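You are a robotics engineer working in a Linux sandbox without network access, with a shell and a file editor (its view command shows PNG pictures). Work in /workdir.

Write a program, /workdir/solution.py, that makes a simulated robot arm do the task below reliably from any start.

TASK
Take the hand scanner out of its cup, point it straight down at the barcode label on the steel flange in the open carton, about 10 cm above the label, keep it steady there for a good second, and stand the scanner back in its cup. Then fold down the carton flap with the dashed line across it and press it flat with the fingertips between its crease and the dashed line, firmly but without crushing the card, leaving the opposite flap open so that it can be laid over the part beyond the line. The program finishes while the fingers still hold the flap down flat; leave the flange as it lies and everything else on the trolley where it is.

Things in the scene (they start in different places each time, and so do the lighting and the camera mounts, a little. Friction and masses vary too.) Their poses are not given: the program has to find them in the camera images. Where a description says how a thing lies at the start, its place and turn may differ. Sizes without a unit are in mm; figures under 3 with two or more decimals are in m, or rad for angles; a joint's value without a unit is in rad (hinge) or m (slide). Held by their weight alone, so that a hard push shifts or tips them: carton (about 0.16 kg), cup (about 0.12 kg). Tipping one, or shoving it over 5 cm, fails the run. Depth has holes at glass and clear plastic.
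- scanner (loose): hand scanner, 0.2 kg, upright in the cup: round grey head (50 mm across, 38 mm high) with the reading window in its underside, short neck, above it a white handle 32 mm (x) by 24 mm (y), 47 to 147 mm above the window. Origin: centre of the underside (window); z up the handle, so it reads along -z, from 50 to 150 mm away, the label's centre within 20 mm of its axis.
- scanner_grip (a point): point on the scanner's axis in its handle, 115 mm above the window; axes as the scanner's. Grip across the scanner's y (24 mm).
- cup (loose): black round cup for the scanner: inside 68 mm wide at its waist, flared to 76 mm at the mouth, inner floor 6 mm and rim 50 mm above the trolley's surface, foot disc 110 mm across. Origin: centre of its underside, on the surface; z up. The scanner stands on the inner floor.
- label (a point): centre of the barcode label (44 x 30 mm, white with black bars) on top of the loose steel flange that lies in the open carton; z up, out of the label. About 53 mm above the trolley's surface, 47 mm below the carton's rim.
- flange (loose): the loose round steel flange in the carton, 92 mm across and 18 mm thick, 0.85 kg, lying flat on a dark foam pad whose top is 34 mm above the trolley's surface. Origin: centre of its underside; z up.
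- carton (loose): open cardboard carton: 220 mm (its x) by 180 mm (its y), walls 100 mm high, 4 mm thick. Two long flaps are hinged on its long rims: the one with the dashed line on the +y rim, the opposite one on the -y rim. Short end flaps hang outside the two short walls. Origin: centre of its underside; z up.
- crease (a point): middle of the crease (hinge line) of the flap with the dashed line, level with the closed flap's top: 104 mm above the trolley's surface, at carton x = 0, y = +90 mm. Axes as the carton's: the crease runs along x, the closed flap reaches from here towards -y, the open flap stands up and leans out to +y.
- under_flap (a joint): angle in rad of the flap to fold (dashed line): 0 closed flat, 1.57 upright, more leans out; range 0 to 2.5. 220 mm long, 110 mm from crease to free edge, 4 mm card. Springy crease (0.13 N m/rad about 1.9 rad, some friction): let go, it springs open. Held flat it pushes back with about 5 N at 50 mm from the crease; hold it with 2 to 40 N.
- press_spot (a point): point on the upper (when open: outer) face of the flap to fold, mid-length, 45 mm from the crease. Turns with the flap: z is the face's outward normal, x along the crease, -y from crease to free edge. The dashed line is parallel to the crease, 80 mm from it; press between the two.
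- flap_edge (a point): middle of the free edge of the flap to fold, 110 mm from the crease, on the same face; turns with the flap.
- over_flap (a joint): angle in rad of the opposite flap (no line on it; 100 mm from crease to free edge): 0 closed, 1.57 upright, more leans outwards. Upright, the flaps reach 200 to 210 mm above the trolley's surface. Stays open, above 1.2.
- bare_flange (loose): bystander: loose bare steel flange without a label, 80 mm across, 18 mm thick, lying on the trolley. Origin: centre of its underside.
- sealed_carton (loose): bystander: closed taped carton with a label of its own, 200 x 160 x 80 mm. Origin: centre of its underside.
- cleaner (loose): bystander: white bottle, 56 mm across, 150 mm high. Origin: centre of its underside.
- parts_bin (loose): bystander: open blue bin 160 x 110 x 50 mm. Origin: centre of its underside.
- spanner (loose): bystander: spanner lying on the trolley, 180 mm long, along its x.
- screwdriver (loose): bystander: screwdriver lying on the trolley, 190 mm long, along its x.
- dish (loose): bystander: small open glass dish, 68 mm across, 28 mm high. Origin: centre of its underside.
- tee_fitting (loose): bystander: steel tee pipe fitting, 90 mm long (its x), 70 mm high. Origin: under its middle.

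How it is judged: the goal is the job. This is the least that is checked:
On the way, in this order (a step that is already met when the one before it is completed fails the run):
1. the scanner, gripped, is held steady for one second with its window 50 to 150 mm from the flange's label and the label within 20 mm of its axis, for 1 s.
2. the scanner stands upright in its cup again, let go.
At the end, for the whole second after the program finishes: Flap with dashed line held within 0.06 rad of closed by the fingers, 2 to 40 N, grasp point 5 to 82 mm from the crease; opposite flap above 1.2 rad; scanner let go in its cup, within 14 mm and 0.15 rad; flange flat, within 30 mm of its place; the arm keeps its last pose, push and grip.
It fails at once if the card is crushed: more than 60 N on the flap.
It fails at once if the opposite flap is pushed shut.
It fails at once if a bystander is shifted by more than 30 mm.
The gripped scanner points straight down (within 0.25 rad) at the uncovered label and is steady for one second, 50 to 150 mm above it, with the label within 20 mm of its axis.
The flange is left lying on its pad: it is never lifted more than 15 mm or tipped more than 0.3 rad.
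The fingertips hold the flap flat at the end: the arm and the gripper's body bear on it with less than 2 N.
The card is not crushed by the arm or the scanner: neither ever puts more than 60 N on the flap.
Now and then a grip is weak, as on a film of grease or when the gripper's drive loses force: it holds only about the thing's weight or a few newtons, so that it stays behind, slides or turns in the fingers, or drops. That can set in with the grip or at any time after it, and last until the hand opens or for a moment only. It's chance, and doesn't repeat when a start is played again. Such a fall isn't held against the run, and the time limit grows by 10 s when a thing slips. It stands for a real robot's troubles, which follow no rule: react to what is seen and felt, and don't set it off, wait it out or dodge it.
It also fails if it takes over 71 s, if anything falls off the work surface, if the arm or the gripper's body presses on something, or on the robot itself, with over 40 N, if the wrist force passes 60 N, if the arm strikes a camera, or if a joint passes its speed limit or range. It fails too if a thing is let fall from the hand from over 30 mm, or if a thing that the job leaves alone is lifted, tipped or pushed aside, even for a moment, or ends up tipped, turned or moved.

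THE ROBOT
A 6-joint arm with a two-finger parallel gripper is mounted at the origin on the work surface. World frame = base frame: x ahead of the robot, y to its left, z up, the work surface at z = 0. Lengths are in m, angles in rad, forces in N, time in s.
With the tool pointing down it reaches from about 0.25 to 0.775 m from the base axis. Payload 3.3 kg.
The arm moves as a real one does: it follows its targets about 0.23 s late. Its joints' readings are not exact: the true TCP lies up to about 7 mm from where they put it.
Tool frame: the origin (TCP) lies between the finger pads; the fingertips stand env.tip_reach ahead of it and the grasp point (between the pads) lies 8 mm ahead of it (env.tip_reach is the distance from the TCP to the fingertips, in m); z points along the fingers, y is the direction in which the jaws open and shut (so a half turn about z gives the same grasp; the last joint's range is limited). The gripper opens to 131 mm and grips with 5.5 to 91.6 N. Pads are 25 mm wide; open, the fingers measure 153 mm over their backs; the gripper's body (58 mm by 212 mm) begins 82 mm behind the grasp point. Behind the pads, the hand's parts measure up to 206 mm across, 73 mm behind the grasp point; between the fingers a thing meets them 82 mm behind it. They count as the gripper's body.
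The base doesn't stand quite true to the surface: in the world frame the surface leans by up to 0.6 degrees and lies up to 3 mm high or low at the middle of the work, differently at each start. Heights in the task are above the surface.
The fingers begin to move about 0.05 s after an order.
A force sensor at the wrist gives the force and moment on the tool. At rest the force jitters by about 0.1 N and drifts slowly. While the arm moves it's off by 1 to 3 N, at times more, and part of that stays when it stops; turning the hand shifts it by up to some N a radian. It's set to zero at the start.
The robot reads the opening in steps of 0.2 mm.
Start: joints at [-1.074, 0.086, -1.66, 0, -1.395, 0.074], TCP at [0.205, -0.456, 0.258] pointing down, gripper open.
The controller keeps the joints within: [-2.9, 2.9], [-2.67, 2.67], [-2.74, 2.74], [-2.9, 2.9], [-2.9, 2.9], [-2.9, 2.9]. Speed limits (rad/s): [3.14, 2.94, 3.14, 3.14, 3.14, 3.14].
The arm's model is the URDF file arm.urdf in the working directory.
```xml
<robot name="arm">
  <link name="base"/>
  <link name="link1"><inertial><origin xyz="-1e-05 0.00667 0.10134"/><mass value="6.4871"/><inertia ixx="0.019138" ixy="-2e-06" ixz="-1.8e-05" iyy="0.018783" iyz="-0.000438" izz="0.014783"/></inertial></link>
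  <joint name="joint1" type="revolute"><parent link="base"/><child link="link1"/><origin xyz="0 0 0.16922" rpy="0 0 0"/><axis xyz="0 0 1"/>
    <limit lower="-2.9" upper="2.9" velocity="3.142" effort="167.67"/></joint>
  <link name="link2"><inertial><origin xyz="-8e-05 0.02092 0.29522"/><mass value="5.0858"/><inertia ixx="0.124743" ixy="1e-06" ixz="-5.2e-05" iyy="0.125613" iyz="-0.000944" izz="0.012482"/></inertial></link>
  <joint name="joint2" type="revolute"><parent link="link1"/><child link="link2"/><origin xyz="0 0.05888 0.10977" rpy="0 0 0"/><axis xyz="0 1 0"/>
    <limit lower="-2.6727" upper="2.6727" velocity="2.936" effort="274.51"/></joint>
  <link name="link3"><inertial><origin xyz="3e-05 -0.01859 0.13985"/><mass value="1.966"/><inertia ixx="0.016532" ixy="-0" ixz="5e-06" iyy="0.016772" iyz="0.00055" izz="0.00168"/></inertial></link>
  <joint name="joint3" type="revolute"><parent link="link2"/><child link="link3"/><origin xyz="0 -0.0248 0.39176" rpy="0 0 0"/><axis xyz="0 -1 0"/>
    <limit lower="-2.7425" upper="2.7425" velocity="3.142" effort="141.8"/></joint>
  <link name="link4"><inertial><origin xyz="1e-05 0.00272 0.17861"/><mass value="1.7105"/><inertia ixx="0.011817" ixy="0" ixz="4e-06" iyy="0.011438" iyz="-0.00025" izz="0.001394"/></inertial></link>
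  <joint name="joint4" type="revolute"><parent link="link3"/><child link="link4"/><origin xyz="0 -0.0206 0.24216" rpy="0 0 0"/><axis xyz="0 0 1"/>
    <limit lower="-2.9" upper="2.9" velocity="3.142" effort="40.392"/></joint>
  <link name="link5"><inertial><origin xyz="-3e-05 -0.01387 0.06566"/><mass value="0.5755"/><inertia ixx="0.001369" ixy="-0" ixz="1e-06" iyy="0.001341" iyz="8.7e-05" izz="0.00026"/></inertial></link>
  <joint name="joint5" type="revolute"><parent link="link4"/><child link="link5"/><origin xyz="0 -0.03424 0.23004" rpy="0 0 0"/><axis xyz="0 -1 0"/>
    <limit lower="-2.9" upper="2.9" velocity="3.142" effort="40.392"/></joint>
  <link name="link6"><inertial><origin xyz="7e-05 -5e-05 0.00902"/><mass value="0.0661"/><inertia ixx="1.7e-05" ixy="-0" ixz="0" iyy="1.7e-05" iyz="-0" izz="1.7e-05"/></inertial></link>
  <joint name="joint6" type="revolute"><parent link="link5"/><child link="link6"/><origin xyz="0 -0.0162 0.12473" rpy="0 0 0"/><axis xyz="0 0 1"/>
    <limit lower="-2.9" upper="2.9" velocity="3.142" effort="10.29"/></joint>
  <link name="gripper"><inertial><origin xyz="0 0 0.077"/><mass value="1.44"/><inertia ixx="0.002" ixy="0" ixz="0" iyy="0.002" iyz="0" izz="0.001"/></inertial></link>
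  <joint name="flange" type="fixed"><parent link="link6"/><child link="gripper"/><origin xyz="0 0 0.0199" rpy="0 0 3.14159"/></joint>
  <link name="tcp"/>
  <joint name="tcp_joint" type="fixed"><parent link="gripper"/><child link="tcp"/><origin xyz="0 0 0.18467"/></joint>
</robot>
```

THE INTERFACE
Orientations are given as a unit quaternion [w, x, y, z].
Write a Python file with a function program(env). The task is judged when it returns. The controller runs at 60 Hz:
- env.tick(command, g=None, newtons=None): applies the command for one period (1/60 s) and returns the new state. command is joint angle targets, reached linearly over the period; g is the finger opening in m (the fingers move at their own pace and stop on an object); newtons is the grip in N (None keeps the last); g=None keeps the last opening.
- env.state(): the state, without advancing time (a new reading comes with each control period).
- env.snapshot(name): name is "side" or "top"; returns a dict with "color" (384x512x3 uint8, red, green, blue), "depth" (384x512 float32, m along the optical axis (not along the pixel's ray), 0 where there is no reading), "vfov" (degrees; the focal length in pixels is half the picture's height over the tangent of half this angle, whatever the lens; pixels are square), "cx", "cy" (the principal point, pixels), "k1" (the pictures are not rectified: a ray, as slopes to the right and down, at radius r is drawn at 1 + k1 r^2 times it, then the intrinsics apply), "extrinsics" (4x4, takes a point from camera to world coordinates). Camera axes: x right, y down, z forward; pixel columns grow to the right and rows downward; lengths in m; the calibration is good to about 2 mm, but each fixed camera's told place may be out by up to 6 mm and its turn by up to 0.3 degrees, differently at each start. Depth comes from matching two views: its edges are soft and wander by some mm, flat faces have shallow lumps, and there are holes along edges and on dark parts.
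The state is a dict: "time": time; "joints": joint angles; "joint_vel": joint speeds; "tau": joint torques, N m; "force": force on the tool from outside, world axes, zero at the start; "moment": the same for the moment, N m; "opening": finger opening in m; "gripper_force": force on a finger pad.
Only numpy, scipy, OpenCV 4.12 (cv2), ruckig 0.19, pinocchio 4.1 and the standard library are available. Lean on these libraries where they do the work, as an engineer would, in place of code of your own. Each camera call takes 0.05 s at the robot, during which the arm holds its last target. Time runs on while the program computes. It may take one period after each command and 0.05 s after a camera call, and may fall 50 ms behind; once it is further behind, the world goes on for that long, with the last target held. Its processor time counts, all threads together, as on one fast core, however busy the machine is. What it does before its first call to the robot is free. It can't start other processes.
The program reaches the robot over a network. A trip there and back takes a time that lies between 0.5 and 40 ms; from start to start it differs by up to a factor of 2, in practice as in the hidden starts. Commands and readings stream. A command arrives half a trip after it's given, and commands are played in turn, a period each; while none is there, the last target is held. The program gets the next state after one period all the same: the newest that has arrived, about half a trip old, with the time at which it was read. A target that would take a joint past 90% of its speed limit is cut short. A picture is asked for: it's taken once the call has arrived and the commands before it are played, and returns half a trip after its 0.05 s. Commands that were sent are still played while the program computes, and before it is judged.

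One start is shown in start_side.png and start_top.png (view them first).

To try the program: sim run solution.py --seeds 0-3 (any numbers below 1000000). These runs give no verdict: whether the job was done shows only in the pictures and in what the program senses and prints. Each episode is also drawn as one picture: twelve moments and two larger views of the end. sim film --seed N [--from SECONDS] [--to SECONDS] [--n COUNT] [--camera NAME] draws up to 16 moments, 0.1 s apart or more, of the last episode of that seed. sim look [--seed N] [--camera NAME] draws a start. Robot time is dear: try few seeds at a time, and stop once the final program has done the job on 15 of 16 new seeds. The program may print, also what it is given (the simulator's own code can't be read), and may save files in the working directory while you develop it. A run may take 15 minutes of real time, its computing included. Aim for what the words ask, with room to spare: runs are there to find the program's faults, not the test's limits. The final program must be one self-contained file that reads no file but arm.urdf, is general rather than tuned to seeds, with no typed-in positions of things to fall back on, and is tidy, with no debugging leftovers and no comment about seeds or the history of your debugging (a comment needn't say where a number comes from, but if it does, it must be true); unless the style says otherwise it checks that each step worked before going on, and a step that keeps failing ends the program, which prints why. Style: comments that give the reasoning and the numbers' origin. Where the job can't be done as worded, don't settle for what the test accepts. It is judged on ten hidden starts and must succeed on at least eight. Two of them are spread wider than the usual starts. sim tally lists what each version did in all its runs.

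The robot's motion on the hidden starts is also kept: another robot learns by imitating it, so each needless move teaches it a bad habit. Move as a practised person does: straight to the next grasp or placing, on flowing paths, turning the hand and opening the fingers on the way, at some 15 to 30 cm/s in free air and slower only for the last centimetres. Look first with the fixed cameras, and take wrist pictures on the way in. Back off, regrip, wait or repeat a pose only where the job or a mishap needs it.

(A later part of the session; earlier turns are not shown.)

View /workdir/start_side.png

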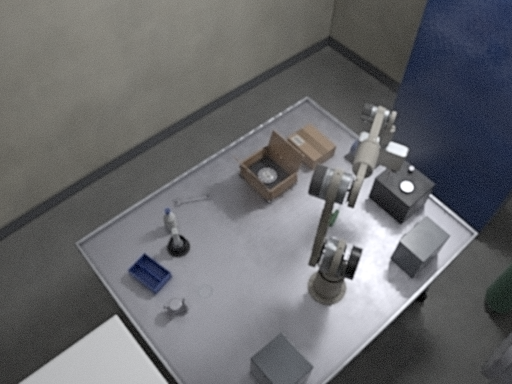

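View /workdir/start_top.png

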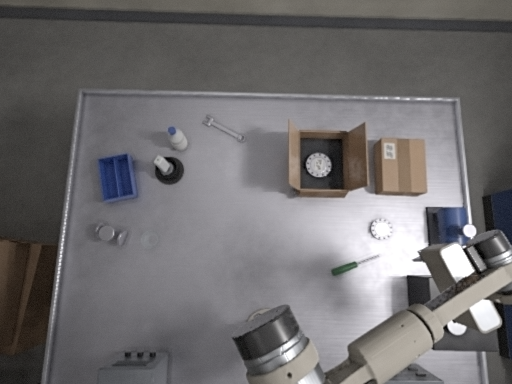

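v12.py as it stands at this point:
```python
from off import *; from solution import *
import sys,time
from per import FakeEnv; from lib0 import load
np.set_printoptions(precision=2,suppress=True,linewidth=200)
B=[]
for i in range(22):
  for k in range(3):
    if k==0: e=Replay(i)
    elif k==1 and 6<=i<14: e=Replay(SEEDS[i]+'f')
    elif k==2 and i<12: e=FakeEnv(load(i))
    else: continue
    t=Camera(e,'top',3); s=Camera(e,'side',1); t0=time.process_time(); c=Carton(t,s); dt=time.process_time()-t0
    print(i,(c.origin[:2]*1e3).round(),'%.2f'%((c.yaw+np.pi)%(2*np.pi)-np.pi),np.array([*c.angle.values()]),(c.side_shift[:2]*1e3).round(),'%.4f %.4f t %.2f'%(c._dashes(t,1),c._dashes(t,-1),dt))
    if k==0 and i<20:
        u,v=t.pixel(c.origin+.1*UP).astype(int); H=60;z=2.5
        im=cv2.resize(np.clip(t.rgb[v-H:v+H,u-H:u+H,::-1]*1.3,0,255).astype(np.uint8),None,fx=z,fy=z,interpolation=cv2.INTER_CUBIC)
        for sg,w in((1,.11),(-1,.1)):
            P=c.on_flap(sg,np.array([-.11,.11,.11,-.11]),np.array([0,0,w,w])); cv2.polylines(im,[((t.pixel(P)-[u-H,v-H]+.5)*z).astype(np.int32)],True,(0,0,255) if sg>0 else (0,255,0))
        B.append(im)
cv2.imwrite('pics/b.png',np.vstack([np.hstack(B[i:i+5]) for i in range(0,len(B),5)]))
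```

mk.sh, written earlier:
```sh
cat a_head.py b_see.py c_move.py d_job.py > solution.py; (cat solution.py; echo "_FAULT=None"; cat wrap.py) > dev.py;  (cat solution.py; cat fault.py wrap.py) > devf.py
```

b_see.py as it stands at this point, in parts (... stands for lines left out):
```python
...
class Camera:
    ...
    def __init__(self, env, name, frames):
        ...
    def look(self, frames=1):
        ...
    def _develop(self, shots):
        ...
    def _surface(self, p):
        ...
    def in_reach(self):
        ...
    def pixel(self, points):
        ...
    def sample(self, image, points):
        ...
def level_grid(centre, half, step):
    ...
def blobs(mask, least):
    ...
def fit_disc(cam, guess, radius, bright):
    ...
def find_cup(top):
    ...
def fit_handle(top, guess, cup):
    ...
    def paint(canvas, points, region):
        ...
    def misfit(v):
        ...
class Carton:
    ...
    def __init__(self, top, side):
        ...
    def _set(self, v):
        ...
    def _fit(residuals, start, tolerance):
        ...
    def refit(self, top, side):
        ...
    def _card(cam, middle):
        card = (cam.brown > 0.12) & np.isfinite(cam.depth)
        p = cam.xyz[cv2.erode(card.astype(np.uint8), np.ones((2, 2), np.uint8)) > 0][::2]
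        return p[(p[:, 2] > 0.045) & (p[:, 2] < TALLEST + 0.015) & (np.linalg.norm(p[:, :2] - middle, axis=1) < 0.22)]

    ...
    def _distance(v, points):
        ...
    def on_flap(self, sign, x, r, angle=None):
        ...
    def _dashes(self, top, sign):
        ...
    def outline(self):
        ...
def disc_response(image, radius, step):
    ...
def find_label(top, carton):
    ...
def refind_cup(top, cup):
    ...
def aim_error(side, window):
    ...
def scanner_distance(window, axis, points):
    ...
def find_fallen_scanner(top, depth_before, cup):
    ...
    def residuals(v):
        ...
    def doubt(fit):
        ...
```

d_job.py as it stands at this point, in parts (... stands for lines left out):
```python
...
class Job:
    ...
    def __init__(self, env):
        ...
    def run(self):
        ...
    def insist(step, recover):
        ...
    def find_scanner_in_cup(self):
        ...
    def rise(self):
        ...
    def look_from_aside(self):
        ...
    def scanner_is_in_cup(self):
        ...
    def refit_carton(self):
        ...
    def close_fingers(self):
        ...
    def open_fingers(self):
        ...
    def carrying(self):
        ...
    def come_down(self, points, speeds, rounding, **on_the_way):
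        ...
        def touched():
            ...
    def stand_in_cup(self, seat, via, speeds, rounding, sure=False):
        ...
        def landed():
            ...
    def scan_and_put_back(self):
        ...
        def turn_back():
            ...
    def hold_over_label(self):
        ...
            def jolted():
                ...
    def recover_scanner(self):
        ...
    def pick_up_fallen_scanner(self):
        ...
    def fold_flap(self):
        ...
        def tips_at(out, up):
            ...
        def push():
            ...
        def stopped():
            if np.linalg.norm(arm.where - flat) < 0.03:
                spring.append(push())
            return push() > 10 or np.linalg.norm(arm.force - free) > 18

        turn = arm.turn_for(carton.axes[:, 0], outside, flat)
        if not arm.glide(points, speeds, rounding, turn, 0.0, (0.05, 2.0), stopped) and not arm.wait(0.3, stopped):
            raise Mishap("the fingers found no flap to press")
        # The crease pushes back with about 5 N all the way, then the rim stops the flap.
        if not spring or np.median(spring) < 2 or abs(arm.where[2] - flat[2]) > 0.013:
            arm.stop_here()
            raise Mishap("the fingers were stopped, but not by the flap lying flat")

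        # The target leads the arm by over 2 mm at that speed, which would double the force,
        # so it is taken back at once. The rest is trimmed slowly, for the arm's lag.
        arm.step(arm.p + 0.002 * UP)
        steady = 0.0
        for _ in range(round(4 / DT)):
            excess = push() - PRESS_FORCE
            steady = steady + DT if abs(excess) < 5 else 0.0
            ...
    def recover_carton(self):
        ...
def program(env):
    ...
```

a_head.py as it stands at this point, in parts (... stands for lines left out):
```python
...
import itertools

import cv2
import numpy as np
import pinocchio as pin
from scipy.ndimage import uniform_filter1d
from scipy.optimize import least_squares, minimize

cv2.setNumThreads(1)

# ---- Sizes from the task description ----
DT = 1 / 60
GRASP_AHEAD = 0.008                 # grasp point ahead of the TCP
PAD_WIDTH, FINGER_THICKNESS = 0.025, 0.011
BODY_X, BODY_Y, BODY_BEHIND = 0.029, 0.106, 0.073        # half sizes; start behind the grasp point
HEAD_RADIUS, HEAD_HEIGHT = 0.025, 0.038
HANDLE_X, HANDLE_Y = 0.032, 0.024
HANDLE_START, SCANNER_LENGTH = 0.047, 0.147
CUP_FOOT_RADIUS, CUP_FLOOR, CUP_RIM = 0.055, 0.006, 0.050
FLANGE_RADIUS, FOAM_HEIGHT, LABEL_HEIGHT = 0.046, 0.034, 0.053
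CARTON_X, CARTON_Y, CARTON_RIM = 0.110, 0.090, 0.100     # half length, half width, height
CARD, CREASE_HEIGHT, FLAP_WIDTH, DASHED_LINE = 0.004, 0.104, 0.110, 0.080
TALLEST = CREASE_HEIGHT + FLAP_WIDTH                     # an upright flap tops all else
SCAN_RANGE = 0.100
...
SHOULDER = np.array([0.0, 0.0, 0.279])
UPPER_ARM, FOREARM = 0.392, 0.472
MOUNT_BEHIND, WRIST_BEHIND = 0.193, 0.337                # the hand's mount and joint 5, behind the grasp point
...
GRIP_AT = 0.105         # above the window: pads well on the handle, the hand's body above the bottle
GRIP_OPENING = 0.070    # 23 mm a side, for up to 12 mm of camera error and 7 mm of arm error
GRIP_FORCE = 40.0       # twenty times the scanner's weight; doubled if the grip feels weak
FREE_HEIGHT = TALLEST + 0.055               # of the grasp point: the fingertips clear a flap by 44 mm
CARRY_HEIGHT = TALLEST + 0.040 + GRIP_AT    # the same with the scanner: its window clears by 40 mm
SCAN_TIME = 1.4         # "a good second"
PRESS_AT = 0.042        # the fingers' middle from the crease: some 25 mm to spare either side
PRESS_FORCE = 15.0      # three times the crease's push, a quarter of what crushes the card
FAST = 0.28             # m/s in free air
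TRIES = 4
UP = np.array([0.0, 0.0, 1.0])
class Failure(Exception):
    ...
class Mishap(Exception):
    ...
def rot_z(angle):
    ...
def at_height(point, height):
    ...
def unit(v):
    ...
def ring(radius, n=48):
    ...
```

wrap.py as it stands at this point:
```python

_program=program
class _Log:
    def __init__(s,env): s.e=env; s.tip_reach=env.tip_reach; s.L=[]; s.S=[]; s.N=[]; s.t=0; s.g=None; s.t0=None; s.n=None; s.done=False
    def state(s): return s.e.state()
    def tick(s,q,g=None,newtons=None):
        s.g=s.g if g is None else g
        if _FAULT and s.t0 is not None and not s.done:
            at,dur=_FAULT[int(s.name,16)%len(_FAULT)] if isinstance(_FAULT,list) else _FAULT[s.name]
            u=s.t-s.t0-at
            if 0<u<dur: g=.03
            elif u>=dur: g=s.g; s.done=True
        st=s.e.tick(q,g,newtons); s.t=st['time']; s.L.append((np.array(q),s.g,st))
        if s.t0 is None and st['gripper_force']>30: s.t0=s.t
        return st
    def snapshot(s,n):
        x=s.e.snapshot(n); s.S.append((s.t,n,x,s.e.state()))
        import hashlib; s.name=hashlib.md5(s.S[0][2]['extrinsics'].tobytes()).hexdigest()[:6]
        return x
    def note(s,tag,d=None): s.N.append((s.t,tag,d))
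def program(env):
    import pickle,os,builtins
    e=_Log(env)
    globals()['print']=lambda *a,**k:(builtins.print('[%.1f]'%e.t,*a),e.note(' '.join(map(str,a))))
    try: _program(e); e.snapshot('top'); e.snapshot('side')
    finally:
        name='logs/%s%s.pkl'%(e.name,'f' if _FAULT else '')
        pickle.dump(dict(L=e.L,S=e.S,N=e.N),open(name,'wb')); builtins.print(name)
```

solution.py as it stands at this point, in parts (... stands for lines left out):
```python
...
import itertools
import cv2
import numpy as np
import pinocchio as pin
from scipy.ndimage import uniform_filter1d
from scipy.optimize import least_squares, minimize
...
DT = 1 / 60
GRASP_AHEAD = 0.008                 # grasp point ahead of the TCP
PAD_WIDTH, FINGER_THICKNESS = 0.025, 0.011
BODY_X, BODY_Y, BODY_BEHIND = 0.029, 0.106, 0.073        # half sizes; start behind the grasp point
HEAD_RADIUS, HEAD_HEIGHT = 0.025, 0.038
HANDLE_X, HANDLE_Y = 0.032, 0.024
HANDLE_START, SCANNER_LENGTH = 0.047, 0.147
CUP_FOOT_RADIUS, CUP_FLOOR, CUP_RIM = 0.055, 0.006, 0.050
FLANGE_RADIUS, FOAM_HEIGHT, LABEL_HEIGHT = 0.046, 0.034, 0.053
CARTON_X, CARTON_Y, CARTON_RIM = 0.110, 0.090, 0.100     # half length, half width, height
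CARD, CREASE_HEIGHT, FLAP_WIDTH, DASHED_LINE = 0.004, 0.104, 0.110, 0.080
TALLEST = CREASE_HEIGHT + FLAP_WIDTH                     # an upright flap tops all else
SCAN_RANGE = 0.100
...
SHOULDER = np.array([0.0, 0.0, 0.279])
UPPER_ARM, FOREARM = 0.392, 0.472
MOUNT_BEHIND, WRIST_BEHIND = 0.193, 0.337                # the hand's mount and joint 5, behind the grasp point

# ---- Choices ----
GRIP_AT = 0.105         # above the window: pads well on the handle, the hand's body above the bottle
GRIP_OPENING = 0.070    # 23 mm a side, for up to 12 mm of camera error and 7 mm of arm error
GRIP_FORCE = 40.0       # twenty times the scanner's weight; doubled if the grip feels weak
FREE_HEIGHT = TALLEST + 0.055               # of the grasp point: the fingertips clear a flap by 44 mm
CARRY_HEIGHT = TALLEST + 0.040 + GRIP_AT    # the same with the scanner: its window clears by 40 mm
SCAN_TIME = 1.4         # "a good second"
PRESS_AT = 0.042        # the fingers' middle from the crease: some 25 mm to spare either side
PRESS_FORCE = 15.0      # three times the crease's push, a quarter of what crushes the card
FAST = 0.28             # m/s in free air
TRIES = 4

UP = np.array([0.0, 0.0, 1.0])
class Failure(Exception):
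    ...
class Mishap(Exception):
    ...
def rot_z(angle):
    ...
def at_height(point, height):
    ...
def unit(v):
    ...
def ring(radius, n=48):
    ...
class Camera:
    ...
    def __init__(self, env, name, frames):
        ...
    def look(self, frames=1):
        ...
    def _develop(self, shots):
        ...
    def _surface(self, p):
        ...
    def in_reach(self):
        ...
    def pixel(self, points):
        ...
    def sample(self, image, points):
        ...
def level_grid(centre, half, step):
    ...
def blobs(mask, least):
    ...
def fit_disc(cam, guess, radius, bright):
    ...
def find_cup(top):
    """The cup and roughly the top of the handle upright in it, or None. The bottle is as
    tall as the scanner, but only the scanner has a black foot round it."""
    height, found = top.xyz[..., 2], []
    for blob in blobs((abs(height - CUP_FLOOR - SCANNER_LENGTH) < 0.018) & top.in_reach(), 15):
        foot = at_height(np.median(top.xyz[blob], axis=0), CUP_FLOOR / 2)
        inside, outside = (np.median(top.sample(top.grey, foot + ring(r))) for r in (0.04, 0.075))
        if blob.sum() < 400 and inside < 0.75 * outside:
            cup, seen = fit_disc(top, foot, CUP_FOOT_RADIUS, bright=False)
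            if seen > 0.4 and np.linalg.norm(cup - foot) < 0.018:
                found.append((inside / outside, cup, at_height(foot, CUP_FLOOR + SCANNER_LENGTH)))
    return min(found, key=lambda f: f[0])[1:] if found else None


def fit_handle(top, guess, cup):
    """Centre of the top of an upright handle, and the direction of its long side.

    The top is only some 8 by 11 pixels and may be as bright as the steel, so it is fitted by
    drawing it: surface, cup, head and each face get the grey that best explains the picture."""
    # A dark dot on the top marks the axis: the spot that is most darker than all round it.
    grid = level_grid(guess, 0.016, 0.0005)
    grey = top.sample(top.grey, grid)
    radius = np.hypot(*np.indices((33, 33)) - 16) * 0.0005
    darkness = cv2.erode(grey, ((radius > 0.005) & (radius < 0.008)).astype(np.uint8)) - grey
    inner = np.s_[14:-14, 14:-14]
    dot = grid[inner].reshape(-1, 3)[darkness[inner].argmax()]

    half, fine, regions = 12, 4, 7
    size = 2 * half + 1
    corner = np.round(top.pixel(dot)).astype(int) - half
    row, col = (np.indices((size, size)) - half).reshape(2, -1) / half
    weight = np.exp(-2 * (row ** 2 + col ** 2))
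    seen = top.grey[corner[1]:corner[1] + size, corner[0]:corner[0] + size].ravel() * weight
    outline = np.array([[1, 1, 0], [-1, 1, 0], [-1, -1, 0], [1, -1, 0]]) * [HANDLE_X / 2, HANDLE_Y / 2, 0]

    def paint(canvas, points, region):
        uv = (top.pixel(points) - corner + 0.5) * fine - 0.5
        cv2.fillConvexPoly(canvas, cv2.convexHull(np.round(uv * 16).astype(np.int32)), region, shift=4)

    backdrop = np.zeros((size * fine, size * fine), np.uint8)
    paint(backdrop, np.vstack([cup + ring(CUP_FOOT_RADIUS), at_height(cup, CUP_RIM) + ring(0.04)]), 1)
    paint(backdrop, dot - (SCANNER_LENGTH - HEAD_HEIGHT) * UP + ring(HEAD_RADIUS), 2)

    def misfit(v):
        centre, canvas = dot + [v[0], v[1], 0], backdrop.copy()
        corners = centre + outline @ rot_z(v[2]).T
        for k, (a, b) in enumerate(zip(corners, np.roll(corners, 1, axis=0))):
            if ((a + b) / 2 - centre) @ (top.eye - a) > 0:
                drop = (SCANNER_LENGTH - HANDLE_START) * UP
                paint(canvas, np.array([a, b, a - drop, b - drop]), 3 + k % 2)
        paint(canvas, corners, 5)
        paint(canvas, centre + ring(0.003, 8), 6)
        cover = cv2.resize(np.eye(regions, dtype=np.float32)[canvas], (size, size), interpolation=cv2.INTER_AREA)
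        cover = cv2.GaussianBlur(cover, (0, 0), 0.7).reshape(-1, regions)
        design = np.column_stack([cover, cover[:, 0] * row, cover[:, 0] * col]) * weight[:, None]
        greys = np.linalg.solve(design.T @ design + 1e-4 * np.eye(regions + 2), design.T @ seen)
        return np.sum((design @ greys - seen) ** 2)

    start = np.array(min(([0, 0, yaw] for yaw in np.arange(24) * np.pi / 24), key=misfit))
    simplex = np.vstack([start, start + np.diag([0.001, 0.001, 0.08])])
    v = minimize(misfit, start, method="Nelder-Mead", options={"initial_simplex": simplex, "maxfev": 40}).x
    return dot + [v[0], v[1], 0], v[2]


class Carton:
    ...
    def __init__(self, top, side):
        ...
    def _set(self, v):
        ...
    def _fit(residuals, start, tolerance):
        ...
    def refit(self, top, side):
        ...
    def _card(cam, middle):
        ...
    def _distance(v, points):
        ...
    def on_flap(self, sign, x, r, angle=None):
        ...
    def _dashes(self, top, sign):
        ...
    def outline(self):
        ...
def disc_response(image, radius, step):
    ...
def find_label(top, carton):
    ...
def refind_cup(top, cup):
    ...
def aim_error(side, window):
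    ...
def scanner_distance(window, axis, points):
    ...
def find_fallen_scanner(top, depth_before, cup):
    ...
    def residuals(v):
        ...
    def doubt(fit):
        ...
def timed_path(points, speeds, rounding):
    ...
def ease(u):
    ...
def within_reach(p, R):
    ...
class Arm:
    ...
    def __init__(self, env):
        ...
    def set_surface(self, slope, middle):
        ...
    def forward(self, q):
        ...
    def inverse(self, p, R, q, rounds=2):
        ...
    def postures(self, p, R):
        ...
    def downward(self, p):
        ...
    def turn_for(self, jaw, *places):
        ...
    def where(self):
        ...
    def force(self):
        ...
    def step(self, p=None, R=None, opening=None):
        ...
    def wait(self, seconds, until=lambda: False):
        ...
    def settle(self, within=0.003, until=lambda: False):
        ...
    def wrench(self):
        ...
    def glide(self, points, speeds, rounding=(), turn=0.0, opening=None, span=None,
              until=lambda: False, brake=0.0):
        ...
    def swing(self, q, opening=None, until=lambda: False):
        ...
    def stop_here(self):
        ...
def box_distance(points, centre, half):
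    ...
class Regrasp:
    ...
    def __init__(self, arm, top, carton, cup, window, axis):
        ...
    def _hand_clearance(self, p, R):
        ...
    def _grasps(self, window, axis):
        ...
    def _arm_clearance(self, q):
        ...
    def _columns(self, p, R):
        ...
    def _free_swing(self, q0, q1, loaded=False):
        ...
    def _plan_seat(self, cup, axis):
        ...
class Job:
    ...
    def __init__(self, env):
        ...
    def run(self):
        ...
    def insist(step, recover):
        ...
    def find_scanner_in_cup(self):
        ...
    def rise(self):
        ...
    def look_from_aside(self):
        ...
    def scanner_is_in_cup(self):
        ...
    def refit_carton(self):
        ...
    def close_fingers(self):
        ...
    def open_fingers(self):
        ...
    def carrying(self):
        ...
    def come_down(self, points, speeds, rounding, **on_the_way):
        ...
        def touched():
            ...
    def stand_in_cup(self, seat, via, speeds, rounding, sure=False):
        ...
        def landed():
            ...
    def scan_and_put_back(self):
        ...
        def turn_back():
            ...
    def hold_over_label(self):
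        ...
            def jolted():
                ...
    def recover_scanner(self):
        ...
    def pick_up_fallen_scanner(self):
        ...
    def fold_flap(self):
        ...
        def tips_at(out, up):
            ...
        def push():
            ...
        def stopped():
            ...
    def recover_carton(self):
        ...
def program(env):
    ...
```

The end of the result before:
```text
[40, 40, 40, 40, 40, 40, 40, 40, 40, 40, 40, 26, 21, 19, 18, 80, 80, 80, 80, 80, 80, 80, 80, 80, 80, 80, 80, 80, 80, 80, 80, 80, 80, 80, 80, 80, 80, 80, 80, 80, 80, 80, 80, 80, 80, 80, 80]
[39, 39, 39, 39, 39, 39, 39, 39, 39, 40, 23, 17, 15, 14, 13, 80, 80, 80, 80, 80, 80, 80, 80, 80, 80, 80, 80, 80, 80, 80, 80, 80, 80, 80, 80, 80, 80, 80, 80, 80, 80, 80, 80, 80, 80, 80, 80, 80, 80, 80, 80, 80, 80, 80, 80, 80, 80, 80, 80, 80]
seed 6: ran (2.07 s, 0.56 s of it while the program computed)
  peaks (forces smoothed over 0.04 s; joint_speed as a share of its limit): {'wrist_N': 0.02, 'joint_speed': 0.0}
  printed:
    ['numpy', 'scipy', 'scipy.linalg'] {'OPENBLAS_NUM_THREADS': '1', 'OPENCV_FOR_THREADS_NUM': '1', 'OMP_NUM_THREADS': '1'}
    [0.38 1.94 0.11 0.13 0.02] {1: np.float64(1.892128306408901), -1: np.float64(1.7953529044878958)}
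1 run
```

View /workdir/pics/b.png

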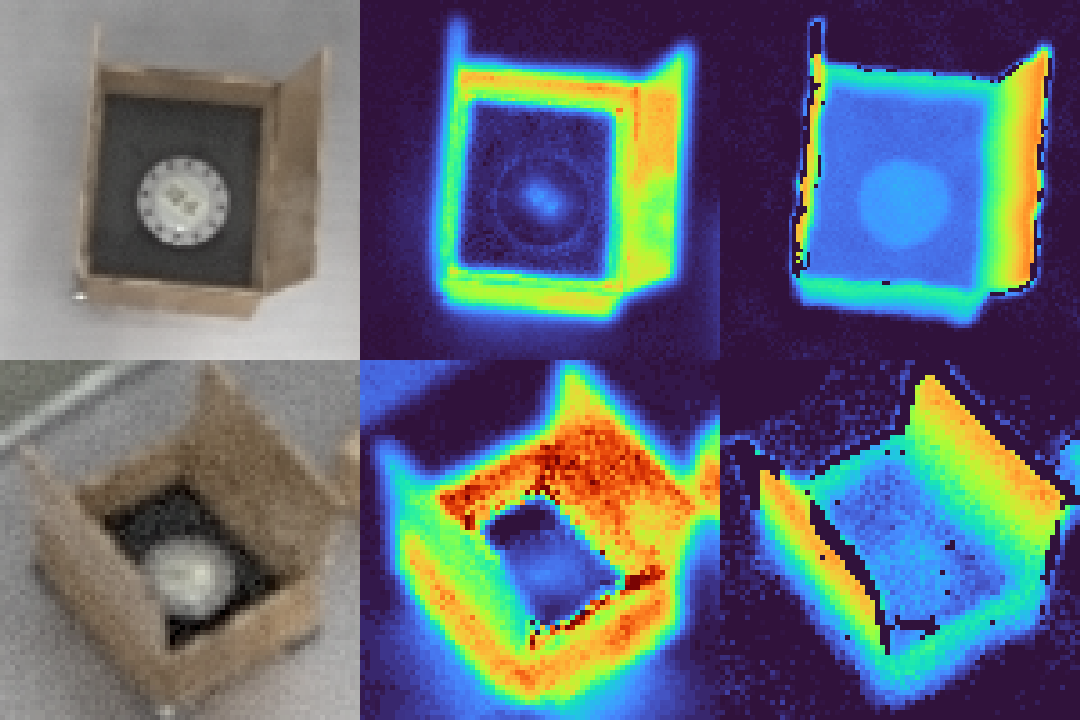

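```bash
cd /workdir; python3 - <<'E'
def rep(s,a,b,n=1):
    assert s.count(a)>=1,a
    return s.replace(a,b,n)
s=open('b_see.py').read()
s=rep(s,'''        card = (cam.brown > 0.12) & np.isfinite(cam.depth)
        p = cam.xyz[cv2.erode(card.astype(np.uint8), np.ones((2, 2), np.uint8)) > 0][::2]
''','''        """Points on card. Colour is blurred in the pictures, so a flap seen narrow looks pale."""
        p = cam.xyz[cam.brown > np.where(cam.xyz[..., 2] > CARTON_RIM + 0.02, 0.05, 0.13)][::2]
''')
open('b_see.py','w').write(s)
s=open('d_job.py').read()
s=rep(s,"abs(excess) < 5","-5 < excess < 9")
open('d_job.py','w').write(s)
s=open('a_head.py').read()
s=rep(s,"cv2.setNumThreads(1)\n\n","")
open('a_head.py','w').write(s)
E
sh mk.sh; OMP_NUM_THREADS=1 python3 v12.py | cut -c1-90; cat d_job.py
```

```text
0 [542. -45.] -0.33 [2.15 2.  ] [-9. -1.] 0.0071 -0.0027 t 0.13
0 [542. -45.] -0.33 [2.15 2.  ] [-8. -1.] 0.0072 -0.0027 t 0.11
1 [631. -57.] 0.31 [1.78 1.91] [ -2. -14.] 0.0000 -0.0039 t 0.14
1 [631. -57.] 0.31 [1.79 1.91] [ -2. -15.] 0.0000 -0.0039 t 0.12
2 [ 469. -232.] -0.29 [2.19 2.09] [ 5. 14.] 0.0039 -0.0070 t 0.18
2 [ 469. -232.] -0.29 [2.19 2.09] [ 3. 13.] 0.0039 -0.0071 t 0.08
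3 [ 487. -153.] 0.06 [1.89 2.03] [ 2. -5.] 0.0000 -0.0064 t 0.10
3 [ 487. -153.] 0.06 [1.88 2.04] [ 1. -2.] 0.0000 -0.0065 t 0.09
4 [ 554. -192.] -0.30 [2.2 2.2] [3. 3.] 0.0092 -0.0079 t 0.13
4 [ 554. -192.] -0.30 [2.2  2.19] [5. 3.] 0.0091 -0.0078 t 0.09
5 [646. -79.] -0.15 [1.89 1.97] [2. 8.] 0.0016 -0.0028 t 0.10
5 [646. -79.] -0.15 [1.89 1.97] [2. 8.] 0.0016 -0.0028 t 0.07
6 [ 620. -149.] -0.08 [1.72 1.8 ] [3. 4.] 0.0000 -0.0008 t 0.07
6 [ 620. -148.] -0.08 [1.71 1.81] [5. 3.] 0.0000 -0.0008 t 0.12
6 [ 620. -149.] -0.08 [1.73 1.8 ] [3. 4.] 0.0000 -0.0008 t 0.12
7 [ 618. -168.] -0.19 [2.21 2.15] [4. 3.] 0.0059 -0.0068 t 0.12
7 [ 618. -169.] -0.20 [2.21 2.14] [4. 3.] 0.0060 -0.0063 t 0.10
7 [ 618. -169.] -0.19 [2.21 2.15] [4. 3.] 0.0060 -0.0066 t 0.09
8 [507. -64.] 0.20 [1.85 2.02] [-8. -4.] 0.0000 -0.0044 t 0.08
8 [507. -64.] 0.20 [1.84 2.01] [-9. -4.] 0.0000 -0.0040 t 0.15
8 [507. -64.] 0.20 [1.85 2.02] [-8. -3.] 0.0000 -0.0044 t 0.10
9 [ 614. -115.] 0.19 [1.9  2.06] [-8. 16.] 0.0000 -0.0066 t 0.15
9 [ 614. -114.] 0.20 [1.89 2.06] [-7. 14.] 0.0000 -0.0071 t 0.13
9 [ 614. -115.] 0.19 [1.89 2.06] [-7. 14.] 0.0000 -0.0066 t 0.11
10 [ 607. -178.] -0.25 [1.8  2.08] [ 0. 11.] 0.0000 -0.0051 t 0.13
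10 [ 607. -178.] -0.25 [1.8  2.08] [ 1. 10.] 0.0000 -0.0052 t 0.14
10 [ 608. -177.] -0.25 [1.79 2.09] [ 1. 11.] 0.0000 -0.0052 t 0.12
11 [ 558. -150.] -0.33 [2.05 1.98] [15.  3.] 0.0036 -0.0022 t 0.12
11 [ 558. -151.] -0.34 [2.05 1.98] [12.  6.] 0.0036 -0.0022 t 0.09
11 [ 558. -150.] -0.33 [2.05 1.98] [15.  3.] 0.0036 -0.0022 t 0.10
12 [541.  36.] -0.23 [1.96 2.18] [2. 3.] 0.0045 -0.0053 t 0.10
12 [541.  36.] -0.23 [1.96 2.18] [3. 1.] 0.0045 -0.0052 t 0.12
13 [498. -46.] -0.16 [1.97 1.78] [-12.  -4.] 0.0011 -0.0006 t 0.15
13 [498. -47.] -0.16 [1.97 1.78] [-11.  -5.] 0.0008 -0.0006 t 0.10
14 [528. -89.] 0.25 [1.84 2.03] [-4.  1.] 0.0000 -0.0064 t 0.08
15 [ 598. -111.] -0.33 [1.88 1.86] [-6. -4.] 0.0008 -0.0011 t 0.11
16 [435. -18.] -0.11 [2.04 1.82] [14. -3.] 0.0049 -0.0008 t 0.09
17 [ 539. -119.] -0.09 [2.   2.01] [-2. -1.] 0.0009 -0.0047 t 0.09
18 [ 474. -153.] -0.29 [2.08 2.06] [1. 3.] 0.0058 -0.0050 t 0.09
19 [ 552. -172.] -0.30 [1.92 1.94] [ 7. -3.] 0.0003 -0.0029 t 0.08
20 [513. -89.] 0.03 [2.12 1.73] [11.  1.] 0.0043 -0.0010 t 0.11
21 [ 613. -211.] -0.27 [1.83 1.81] [-11.  -7.] 0.0000 -0.0016 t 0.11
# ======================================================================== the job

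class Job:
    """The steps of the job. self.cup, handle, label and carton are as the top camera sees them."""

    def __init__(self, env):
        self.arm = Arm(env)
        self.top, self.side = Camera(env, "top", 3), Camera(env, "side", 1)
        self.first_depth = self.top.depth
        if not self.find_scanner_in_cup():
            raise Failure("no scanner standing in a cup is to be seen")
        self.carton = Carton(self.top, self.side)
        self.label = find_label(self.top, self.carton)
        # The cameras' errors are independent. The side camera is twice as far away, so its
        # turn counts double: about 7 mm of scatter against 4 mm, hence a weight of a quarter.
        self.shift = 0.25 * self.carton.side_shift
        self.arm.set_surface(self.top.plane[:2], (self.cup + self.label) / 2)
        self.scanned = False
        self.weak_for = 0.0         # how long the grip has felt weak
        self.window = None          # the held scanner's window, in the tool frame from the grasp point

    def run(self):
        self.insist(self.scan_and_put_back, self.recover_scanner)
        self.insist(self.fold_flap, self.recover_carton)

    @staticmethod
    def insist(step, recover):
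        for attempt in range(TRIES):
            try:
                if attempt:
                    recover()
                return step()
            except Mishap as mishap:
                print(mishap)
        raise Failure(f"{step.__name__} went wrong {TRIES} times")

    # ---- looking ----

    def find_scanner_in_cup(self):
        found = find_cup(self.top)
        if found:
            self.cup = found[0]
            self.handle, self.handle_yaw = fit_handle(self.top, found[1], self.cup)
        return bool(found)

    def rise(self):
        """Take the empty hand up out of everything and point it down, if it is not so yet."""
        arm = self.arm
        tilted = arm.R[2, 2] > -0.999 or abs(arm.q[3]) > 0.1
        height = CARRY_HEIGHT if tilted else FREE_HEIGHT
        if arm.p[2] < height:
            arm.glide([at_height(arm.p, height)], [0.2])
        if tilted:
            arm.swing(arm.downward(arm.p))

    def look_from_aside(self):
        """Turn the arm out of the top camera's view, to the nearer side, and look."""
        arm = self.arm
        arm.swing(arm.downward(rot_z(np.copysign(1.1, arm.p[1])) @ [0.5, 0.0, CARRY_HEIGHT]), GRIP_OPENING)
        arm.settle(0.01)
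        self.top.look(3)

    def scanner_is_in_cup(self):
        """Look from where the hand is, and from aside only if that does not show it there."""
        self.rise()
        self.arm.settle(0.01)
        self.top.look(3)
        if self.find_scanner_in_cup():
            return True
        self.look_from_aside()
        return self.find_scanner_in_cup()

    def refit_carton(self):
        """A flap that was knocked stays at another angle, as its crease has friction."""
        self.side.look()
        self.carton.refit(self.top, self.side)

    # ---- holding the scanner ----

    def close_fingers(self):
        """Grip the handle. A grip that is weak from the outset is let go and taken again."""
        arm = self.arm
        for attempt in range(2):
            if attempt:
                print("the grip is weak: gripping again")
                self.open_fingers()
            arm.squeeze, self.weak_for = GRIP_FORCE, 0.0
            arm.step(opening=0.0)
            arm.wait(0.55, lambda: arm.state["gripper_force"] > 0.85 * GRIP_FORCE)
            arm.wait(0.1)
            if not 0.8 * HANDLE_Y < arm.state["opening"] < 1.1 * np.hypot(HANDLE_X, HANDLE_Y):
                self.open_fingers()
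                raise Mishap("the fingers did not close on the handle")
            if arm.state["gripper_force"] > 0.85 * GRIP_FORCE:
                break

    def open_fingers(self):
        arm = self.arm
        wanted = min(arm.state["opening"] + 0.025, GRIP_OPENING - 0.005)
        arm.step(opening=GRIP_OPENING)
        if not arm.wait(1.5, lambda: arm.state["opening"] > wanted):
            raise Failure("the fingers do not open")

    def carrying(self):
        """Watch over the held scanner, once a period. As a stop condition it is never true."""
        arm = self.arm
        if arm.state["opening"] < HANDLE_Y / 2:
            raise Mishap("the scanner slipped out of the fingers")
        if np.linalg.norm(arm.force) > 30:
            arm.stop_here()
            raise Failure("the scanner is caught on something")
        # A sound grip reads 0.93 or more of what was ordered.
        self.weak_for = self.weak_for + DT if arm.state["gripper_force"] < 0.85 * arm.squeeze else 0.0
        if self.weak_for > 2.5 * DT and arm.squeeze == GRIP_FORCE:
            print("the grip feels weak: squeezing harder")
            arm.squeeze = 2 * GRIP_FORCE
        return False

    def come_down(self, points, speeds, rounding, **on_the_way):
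        """Lower the open hand round the handle, stopping if the fingers land on something."""
        arm = self.arm
        free = arm.force

        def touched():
            return np.linalg.norm(arm.force - free) > 12

        if arm.glide(points, speeds, rounding, until=touched, **on_the_way) or arm.settle(until=touched):
            arm.step(arm.where + 0.002 * UP)
            arm.wait(0.3)
            if np.linalg.norm(arm.p - points[-1]) > 0.014:
                raise Mishap("the hand touched something on its way to the handle")

    def stand_in_cup(self, seat, via, speeds, rounding, sure=False):
        """Carry the scanner through `via`, lower it until it stands, and let go. seat is the
        grasp point with the scanner on the cup's floor. True if the floor was felt just there.

        A landing costs about 1 N for each mm/s, and a scanner that has slid or turned lands
        early. So it goes in slowly, and more so unless it is `sure` to sit as it was taken."""
        arm = self.arm
        hanging = arm.wrench()
        mouth = (CUP_RIM - CUP_FLOOR + 0.015) * UP

        def landed():
            # The reading is up to 3 N off in motion; beyond that the cup bears the scanner.
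            return (arm.where[2] < seat[2] + mouth[2] and arm.force[2] - hanging[0, 2] > 4.5) or self.carrying()

        for attempt in range(TRIES):
            felt = arm.glide(via + [seat + mouth, seat + 0.006 * UP, seat - 0.005 * UP],
                             speeds + [0.045 if sure and not attempt else 0.025, 0.012],
                             rounding + [(0.03, 0.003), (0.01, 0.003)], until=landed) or arm.wait(0.3, landed)
            if not felt and not self.weak_for:      # a weak grip would just slide down the handle
                felt = arm.glide([seat - 0.02 * UP], [0.015], until=landed) or arm.wait(0.3, landed)
            early = arm.where[2] - seat[2]
            arm.stop_here()
            if early < 0.032:
                self.open_fingers()
                return felt and abs(early) < 0.008 and not attempt

            # On the rim. Under a light push, the moment about the window shows where it bears.
            print("the scanner landed on the cup's rim")
            arm.step(arm.p - 0.002 * UP)
            arm.wait(0.4)
            force, moment = arm.wrench() - hanging
            moment -= np.cross(arm.R @ (self.window + [0, 0, MOUNT_BEHIND]), force)
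            seat = seat - 0.012 * unit(np.cross(UP, moment))
            via, speeds, rounding = [at_height(arm.p, seat[2]) + mouth], [0.08, 0.05], [(0.005, 0.005)]
        raise Failure("the scanner does not go into its cup")

    # ---- the scan ----

    def scan_and_put_back(self):
        if self.scanned:        # it fell after the scan and has been stood in its cup since
            return
        arm = self.arm
        grip = at_height(self.handle, CUP_FLOOR + GRIP_AT) + self.shift
        target = at_height(self.label, LABEL_HEIGHT + SCAN_RANGE + GRIP_AT) + self.shift
        # The hand keeps its heading from the cup to the label, so an offset of the handle along
        # the pads, which comes from the cameras' error, offsets the same error at the label.
        turn = arm.turn_for(rot_z(self.handle_yaw)[:, 1], grip, target)
        self.come_down([at_height(grip, FREE_HEIGHT), grip + 0.06 * UP, grip], [FAST, 0.2, 0.1],
                       [(0.15, 0.08), (0.02, 0.02)], turn=turn, opening=GRIP_OPENING, span=(0, 0.7))
        self.close_fingers()
        self.window = np.array([0.0, 0.0, GRIP_AT])
        over_cup, over_label = at_height(grip, CARRY_HEIGHT), at_height(target, CARRY_HEIGHT)

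        def turn_back():
            """A grip that stays weak is renewed, as long as the cup is the nearer end."""
            self.carrying()
            return self.weak_for > 0.3 and np.linalg.norm((arm.p - grip)[:2]) < np.linalg.norm((arm.p - target)[:2])

        if arm.glide([over_cup, over_label, target], [0.22, FAST, 0.18], [(0.17, 0.14), (0.07, 0.08)],
                     until=turn_back, brake=0.3):
            via = [at_height(grip, arm.p[2])] if np.linalg.norm((arm.p - grip)[:2]) > 0.01 else []
            self.stand_in_cup(grip, via, [0.15] * (len(via) + 1), [(0.06, 0.06)] * len(via))
            raise Mishap("the grip stayed weak, so the scanner was put down to be gripped afresh")
        self.hold_over_label()

        slid = (self.window[2] - GRIP_AT) * UP
        if not self.stand_in_cup(grip + slid, [at_height(arm.p, CARRY_HEIGHT) + slid, over_cup + slid],
                                 [0.22, FAST, 0.2], [(0.08, 0.07), (0.14, 0.12)],
                                 sure=arm.squeeze == GRIP_FORCE and not slid.any()):
            raise Mishap("the cup's floor was not felt where it should be")
        if not self.scanned:
            raise Mishap("the scanner could not be held steady over the label")

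    def hold_over_label(self):
        """Check the aim with the side camera, and count the time that the scanner is still."""
        arm = self.arm
        window = at_height(self.label, LABEL_HEIGHT + SCAN_RANGE) + self.carton.side_shift
        for _ in range(TRIES):
            arm.settle(until=self.carrying)
            began = arm.state["time"]
            self.side.look()
            error = aim_error(self.side, window)
            # A sound grip shows up to 8 mm across and 15 mm in height, from calibration alone.
            if error is not None and (np.hypot(*error[:2]) > 0.014 or error[2] < -0.02):
                print(f"the scanner is {np.round(1000 * error)} mm off its mark: correcting")
                error[2] = np.clip(error[2], GRIP_AT - SCANNER_LENGTH, 0.0)      # all the handle has to give
                self.window[2] -= error[2]
                arm.glide([arm.p - error], [0.08], until=self.carrying)
                continue
            force, pads = arm.force, arm.state["gripper_force"]

            def jolted():
                return (self.carrying() or abs(arm.state["gripper_force"] - pads) > 0.1 * pads
                        or abs(arm.force[2] - force[2]) > 2.0)

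            if not arm.wait(began + SCAN_TIME - arm.state["time"], jolted):
                self.scanned = True
                print("label scanned")
                return
            print("the scanner moved in the fingers: holding again")
            arm.wait(0.2, self.carrying)

    def recover_scanner(self):
        """Make sure that the scanner stands in its cup, and see what else has moved."""
        self.arm.step(opening=GRIP_OPENING)
        if not self.scanner_is_in_cup():
            self.refit_carton()
            self.pick_up_fallen_scanner()
            if not self.scanner_is_in_cup():
                raise Mishap("the scanner does not stand in its cup")
            self.refit_carton()
            if not self.scanned:
                self.label = find_label(self.top, self.carton)

    def pick_up_fallen_scanner(self):
        arm = self.arm
        self.cup = refind_cup(self.top, self.cup)
        window, axis = find_fallen_scanner(self.top, self.first_depth, self.cup)
        plan = Regrasp(arm, self.top, self.carton, self.cup, window, axis)
        pick = plan.pick + self.shift
        arm.swing(plan.above_pick, GRIP_OPENING)
        arm.settle(0.01)
        self.come_down([pick + 0.09 * UP, pick + 0.04 * UP, pick], [0.2, 0.08, 0.04], [(0.03, 0.02), (0.01, 0.01)])
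        self.close_fingers()
        self.window = plan.window
        arm.glide([arm.p + 0.05 * UP, at_height(plan.pick, CARRY_HEIGHT)], [0.08, 0.22], [(0.02, 0.02)],
                  until=self.carrying)
        arm.swing(plan.above_seat, until=self.carrying)
        arm.settle(0.005, self.carrying)
        self.stand_in_cup(plan.seat + self.shift, [], [0.2], [])

    # ---- the flap ----

    def fold_flap(self):
        """Push the flap over from outside with the shut fingertips, and press it flat.

        The jaws lie along the crease, so the hand's long body stays clear of the other flap."""
        arm, carton = self.arm, self.carton
        free = arm.wrench()[0]

        def tips_at(out, up):
            """The grasp point for fingertips outside and above the middle of the crease."""
            return (carton.origin + self.shift + (CARTON_Y + out) * carton.axes[:, 1]
                    + (CREASE_HEIGHT + up + arm.tip) * UP)

        # While the flap leans out, the fingers' side bears on its edge, 45 mm above the tips.
        # They rise with the edge: pushed level, it can lock by friction and shove the carton.
        # From upright on, the pads' leading corner circles round the crease, so as not to rub.
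        lean, below = max(carton.angle[1], np.radians(100)), 0.045
        edge = [tips_at(PAD_WIDTH / 2 - FLAP_WIDTH * np.cos(a), FLAP_WIDTH * np.sin(a) - below)
                for a in (lean + 0.2, (lean + np.pi / 2) / 2)]
        radii = np.linspace(FLAP_WIDTH - below, PRESS_AT + PAD_WIDTH / 2, 5)
        arc = [tips_at(PAD_WIDTH / 2 - r * np.cos(a), r * np.sin(a))
               for r, a in zip(radii, np.radians((90, 70, 50, 30, 10)))]
        flat = tips_at(-PRESS_AT, 0.0)

        # The fingertips stay above the scanner and the bottle until they are next to the flap.
        height = CUP_FLOOR + SCANNER_LENGTH + arm.tip + 0.025
        outside = edge[0] + 0.012 * carton.axes[:, 1]
        beside = at_height(outside + 0.05 * carton.axes[:, 1], height)
        clear = at_height(arm.p, max(arm.p[2], height + 0.025))
        if (arm.p - outside) @ carton.axes[:, 1] < -0.01:       # the way there leads over the carton
            clear, beside = at_height(clear, max(clear[2], FREE_HEIGHT)), at_height(beside, FREE_HEIGHT)
        points = [clear, beside, outside, edge[1], *arc, flat - 0.015 * UP]
        speeds = [0.2, 0.25, 0.18, 0.13, 0.12, 0.11, 0.1, 0.08, 0.04, 0.012]
        rounding = [(0.03, 0.06), (0.04, 0.04), (0.015, 0.015)] + [(0.04, 0.04)] * 5 + [(0.01, 0.002)]
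        spring = []

        def push():
            return arm.force[2] - free[2]

        def stopped():
            if np.linalg.norm(arm.where - flat) < 0.03:
                spring.append(push())
            return push() > 10 or np.linalg.norm(arm.force - free) > 18

        turn = arm.turn_for(carton.axes[:, 0], outside, flat)
        if not arm.glide(points, speeds, rounding, turn, 0.0, (0.05, 2.0), stopped) and not arm.wait(0.3, stopped):
            raise Mishap("the fingers found no flap to press")
        # The crease pushes back with about 5 N all the way, then the rim stops the flap.
        if not spring or np.median(spring) < 2 or abs(arm.where[2] - flat[2]) > 0.013:
            arm.stop_here()
            raise Mishap("the fingers were stopped, but not by the flap lying flat")

        # The target leads the arm by over 2 mm at that speed, which would double the force,
        # so it is taken back at once. The rest is trimmed slowly, for the arm's lag.
        arm.step(arm.p + 0.002 * UP)
        steady = 0.0
        for _ in range(round(4 / DT)):
            excess = push() - PRESS_FORCE
            steady = steady + DT if -5 < excess < 9 else 0.0
            arm.step(arm.p + (0.0 if steady else 0.0005 * excess * DT) * UP)
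            if steady > 0.4:
                print(f"flap held flat with {push():.0f} N, {1000 * (arm.where[2] - flat[2]):+.0f} mm from the expected height")
                return
        raise Mishap("the push on the flap does not settle")

    def recover_carton(self):
        self.rise()
        self.look_from_aside()
        self.refit_carton()


def program(env):
    try:
        Job(env).run()
    except Failure as failure:
        print(f"stopped: {failure}")
```

```bash
cd /workdir; python3 - <<'E'
def rep(s,a,b,n=1):
    assert s.count(a)>=1,a
    return s.replace(a,b,n)
s=open('b_see.py').read()
s=rep(s,"        foot = at_height(np.median(top.xyz[blob], axis=0), CUP_FLOOR / 2)\n","""        points = top.xyz[blob]
        foot = at_height(np.median(points[points[:, 2] >= np.median(points[:, 2])], axis=0), CUP_FLOOR / 2)
""")
s=rep(s,"np.linalg.norm(cup - foot) < 0.018:","np.linalg.norm(cup - foot) < 0.022:      # leaning, it is far more")
s=rep(s,"level_grid(guess, 0.016, 0.0005)","level_grid(guess, 0.018, 0.0005)")
s=rep(s,"the spot that is most darker than all round it.","the spot darkest against all that is round it.")
open('b_see.py','w').write(s)
s=open('d_job.py').read()
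s=rep(s,'''            began = arm.state["time"]\n''','')
s=rep(s,'arm.wait(began + SCAN_TIME - arm.state["time"], jolted)','arm.wait(SCAN_TIME, jolted)')
s=rep(s,'''        for attempt in range(TRIES):
            felt =''','''        for attempt in range(3):
            felt =''')
s=rep(s,'''            if early < 0.032:
                self.open_fingers()
                return felt and abs(early) < 0.008 and not attempt
''','''            # The rim is 44 mm above the floor. If two shifts change nothing, it is not the rim:
            # the scanner has slid that far. The caller then looks.
            if early < 0.032 or attempt == 2:
                break
''')
s=rep(s,'''        raise Failure("the scanner does not go into its cup")
''','''        self.open_fingers()
        return felt and abs(early) < 0.008 and not attempt
''')
s=rep(s,'''print("the scanner landed on the cup's rim")''','''print("the scanner landed at the height of the cup's rim: shifting it")''')
s=rep(s,'''                print(f"flap held flat with {push():.0f} N, {1000 * (arm.where[2] - flat[2]):+.0f} mm from the expected height")''','''                off = 1000 * (arm.where[2] - flat[2])
                print(f"flap held flat with {push():.0f} N, {off:+.0f} mm from the expected height")''')
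open('d_job.py','w').write(s)
s=open('a_head.py').read()
s=rep(s,"SCAN_TIME = 1.4 ","SCAN_TIME = 1.3 ")
open('a_head.py','w').write(s)
E
sh mk.sh; (cat solution.py; cat <<'E'
def program(env):
    j=Job(env)
    print('%.3f %.3f'%tuple(j.cup[:2]),((j.handle-j.cup)[:2]*1e3).round(),round(np.degrees(j.handle_yaw)),'| carton',j.carton.origin[:2].round(3),round(np.degrees(np.arctan2(j.carton.axes[1,0],j.carton.axes[0,0]))),np.round([j.carton.angle[1],j.carton.angle[-1]],2),'dash %.4f %.4f'%(j.carton._dashes(j.top,1),j.carton._dashes(j.top,-1)),'label',((j.label-j.carton.origin)@j.carton.axes*1e3).round()[:2],(j.carton.side_shift[:2]*1e3).round())
_FAULT=None
E
cat wrap.py | sed "s/; e.snapshot('top'); e.snapshot('side')//") > look.py; sim run look.py --seeds 100-131 | grep -v -e printed: -e drawn -e peaks > look.txt; paste - - - < look.txt | sed 's/ran ([^)]*)//; s/\[0.0\]//g'
```

```text
seed 100: 	     0.528 0.351 [1. 1.] 6 | carton [ 0.552 -0.206] -19 [2.21 1.98] dash 0.0050 -0.0040 label [27. -7.] [-0. 10.]	    logs/6fe333.pkl
seed 101: 	     0.478 0.274 [-2. -4.] 9 | carton [ 0.492 -0.228] 4 [1.93 1.88] dash 0.0000 -0.0042 label [17. -8.] [ 5. -5.]	    logs/0feba5.pkl
seed 102: 	     0.478 0.203 [ 1. -3.] 48 | carton [ 0.493 -0.083] -8 [2.14 1.85] dash 0.0030 -0.0015 label [-16.  -9.] [ -2. -16.]	    logs/c61c93.pkl
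seed 103: 	     0.443 0.233 [-2.  1.] 146 | carton [ 0.579 -0.112] 15 [1.84 1.75] dash 0.0000 -0.0019 label [ 13. -11.] [-6. -4.]	    logs/3b877a.pkl
seed 104: 	     0.468 0.445 [ 2. -1.] 176 | carton [ 0.542 -0.118] -15 [1.89 1.86] dash 0.0003 -0.0014 label [ 3. -3.] [-5. -4.]	    logs/98c9a4.pkl
seed 105: 	     0.551 0.380 [-1. -1.] 1 | carton [ 0.528 -0.136] 0 [1.94 1.95] dash 0.0000 -0.0042 label [-10.   3.] [-17.  -7.]	    logs/b0550e.pkl
seed 106: 	     0.559 0.157 [ 2. -3.] 140 | carton [ 0.586 -0.132] -2 [2.07 1.9 ] dash 0.0009 -0.0029 label [10. -7.] [1. 3.]	    logs/6c4f53.pkl
seed 107: 	     0.397 0.332 [-3. -1.] 44 | carton [ 0.53  -0.184] 10 [1.87 1.87] dash 0.0000 -0.0046 label [  8. -10.] [ 0. 10.]	    logs/6fd171.pkl
seed 108: 	     0.519 0.217 [-0. -3.] 148 | carton [ 0.568 -0.081] -6 [1.87 1.83] dash 0.0000 -0.0012 label [-34. -10.] [ 7. 11.]	    logs/c7a2bc.pkl
seed 109: 	     0.432 0.384 [ 0. -1.] 26 | carton [0.535 0.005] -7 [2.18 1.81] dash 0.0143 0.0000 label [17.  7.] [-2. 18.]	    logs/05145c.pkl
seed 110: 	     0.531 0.402 [-3. -1.] 18 | carton [ 0.529 -0.015] 1 [1.93 2.08] dash -0.0012 -0.0049 label [ 8. -8.] [ 17. -10.]	    logs/f3be7f.pkl
seed 111: 	     0.532 0.236 [-3. -1.] 41 | carton [ 0.456 -0.229] 6 [1.9  2.03] dash 0.0000 -0.0079 label [-5. 14.] [10. 11.]	    logs/c1d9fe.pkl
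seed 112: 	     0.540 0.284 [4. 2.] -4 | carton [ 0.525 -0.02 ] -19 [1.8  2.11] dash 0.0013 -0.0042 label [ -8. -10.] [ -0. -15.]	    logs/a7d807.pkl
seed 113: 	     0.554 0.341 [-3. -2.] 37 | carton [ 0.563 -0.124] -7 [1.77 2.06] dash 0.0000 -0.0051 label [-5. -3.] [-3.  4.]	    logs/a4b55f.pkl
seed 114: 	     0.447 0.291 [1. 1.] 45 | carton [ 0.473 -0.16 ] 8 [2.14 1.72] dash 0.0013 -0.0016 label [-0.  7.] [-1. 10.]	    logs/af2818.pkl
seed 115: 	     0.467 0.214 [ 1. -2.] 17 | carton [ 0.618 -0.127] 13 [2.04 2.14] dash 0.0004 -0.0083 label [20. 10.] [-1. -1.]	    logs/44797e.pkl
seed 116: 	     0.470 0.242 [2. 2.] 158 | carton [ 0.458 -0.01 ] 18 [2.2  2.04] dash 0.0029 -0.0050 label [20. -3.] [10. -6.]	    logs/424f56.pkl
seed 117: 	     0.562 0.220 [-2.  1.] 26 | carton [ 0.66  -0.104] -6 [2.04 1.91] dash 0.0019 -0.0026 label [-1.  3.] [-0. -5.]	    logs/f6fde6.pkl
seed 118: 	     0.503 0.324 [ 1. -0.] 16 | carton [ 0.532 -0.037] -12 [1.99 2.03] dash 0.0055 -0.0031 label [22. -6.] [ 7. -2.]	    logs/8b3cff.pkl
seed 119: 	     0.437 0.327 [-3. -1.] 165 | carton [ 0.506 -0.018] -14 [1.78 1.8 ] dash 0.0007 -0.0003 label [ 26. -20.] [1. 5.]	    logs/fe2a19.pkl
seed 120: 	     0.618 0.338 [-2. -1.] 166 | carton [ 0.679 -0.084] 6 [1.98 1.75] dash 0.0006 -0.0012 label [-1. -9.] [-3.  6.]	    logs/316537.pkl
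seed 121: 	     0.566 0.307 [6. 1.] 18 | carton [ 0.616 -0.245] 3 [2.1  1.84] dash -0.0001 -0.0040 label [-10.   1.] [20. 14.]	    logs/bedf54.pkl
seed 122: 	     0.518 0.293 [ 4. -1.] 5 | carton [ 0.49  -0.076] -12 [1.86 1.99] dash 0.0000 -0.0033 label [16. 11.] [ 10. -13.]	    logs/9a9e42.pkl
seed 123: 	     0.489 0.426 [ 4. -2.] 8 | carton [ 0.527 -0.274] -13 [2.17 1.84] dash 0.0025 -0.0033 label [-2. 12.] [-9. -9.]	    logs/ac2c4e.pkl
seed 124: 	     0.157 -0.515 [-7. 24.] 31 | carton [ 0.624 -0.153] 10 [2.05 2.05] dash 0.0008 -0.0075 label [ -7. -16.] [-23.   5.]	    logs/a75149.pkl
seed 125: 	     0.449 0.219 [-3.  2.] 137 | carton [ 0.619 -0.221] -13 [1.89 1.65] dash 0.0000 -0.0003 label [31.  0.] [-1. -2.]	    logs/ecf20e.pkl
seed 126: 	     0.470 0.185 [-1.  1.] 161 | carton [ 0.527 -0.1  ] 19 [1.77 2.07] dash 0.0000 -0.0067 label [  5. -12.] [-3.  7.]	    logs/75a405.pkl
seed 127: 	     0.475 0.277 [ 2. -1.] 165 | carton [ 0.595 -0.172] 17 [2.   1.93] dash 0.0000 -0.0056 label [-14. -10.] [-9. -3.]	    logs/30bcb1.pkl
seed 128: 	     0.543 0.358 [1. 0.] 157 | carton [ 0.617 -0.085] -3 [2.2  1.76] dash 0.0115 -0.0006 label [-11.  -9.] [1. 1.]	    logs/4ef196.pkl
seed 129: 	     0.510 0.304 [-5. -1.] 23 | carton [ 0.469 -0.147] 16 [2.11 1.89] dash 0.0026 -0.0039 label [11.  5.] [-3. -7.]	    logs/761aed.pkl
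seed 130: 	     0.432 0.209 [ 1. -2.] 0 | carton [ 0.475 -0.206] -3 [1.95 1.89] dash 0.0000 -0.0038 label [  2. -10.] [-4. -3.]	    logs/77f012.pkl
seed 131: 	     0.606 0.351 [ 1. -3.] 140 | carton [ 0.507 -0.17 ] -14 [2.16 1.8 ] dash 0.0099 -0.0013 label [-15.   2.] [-2. -5.]	    logs/595d7c.pkl
32 run
```

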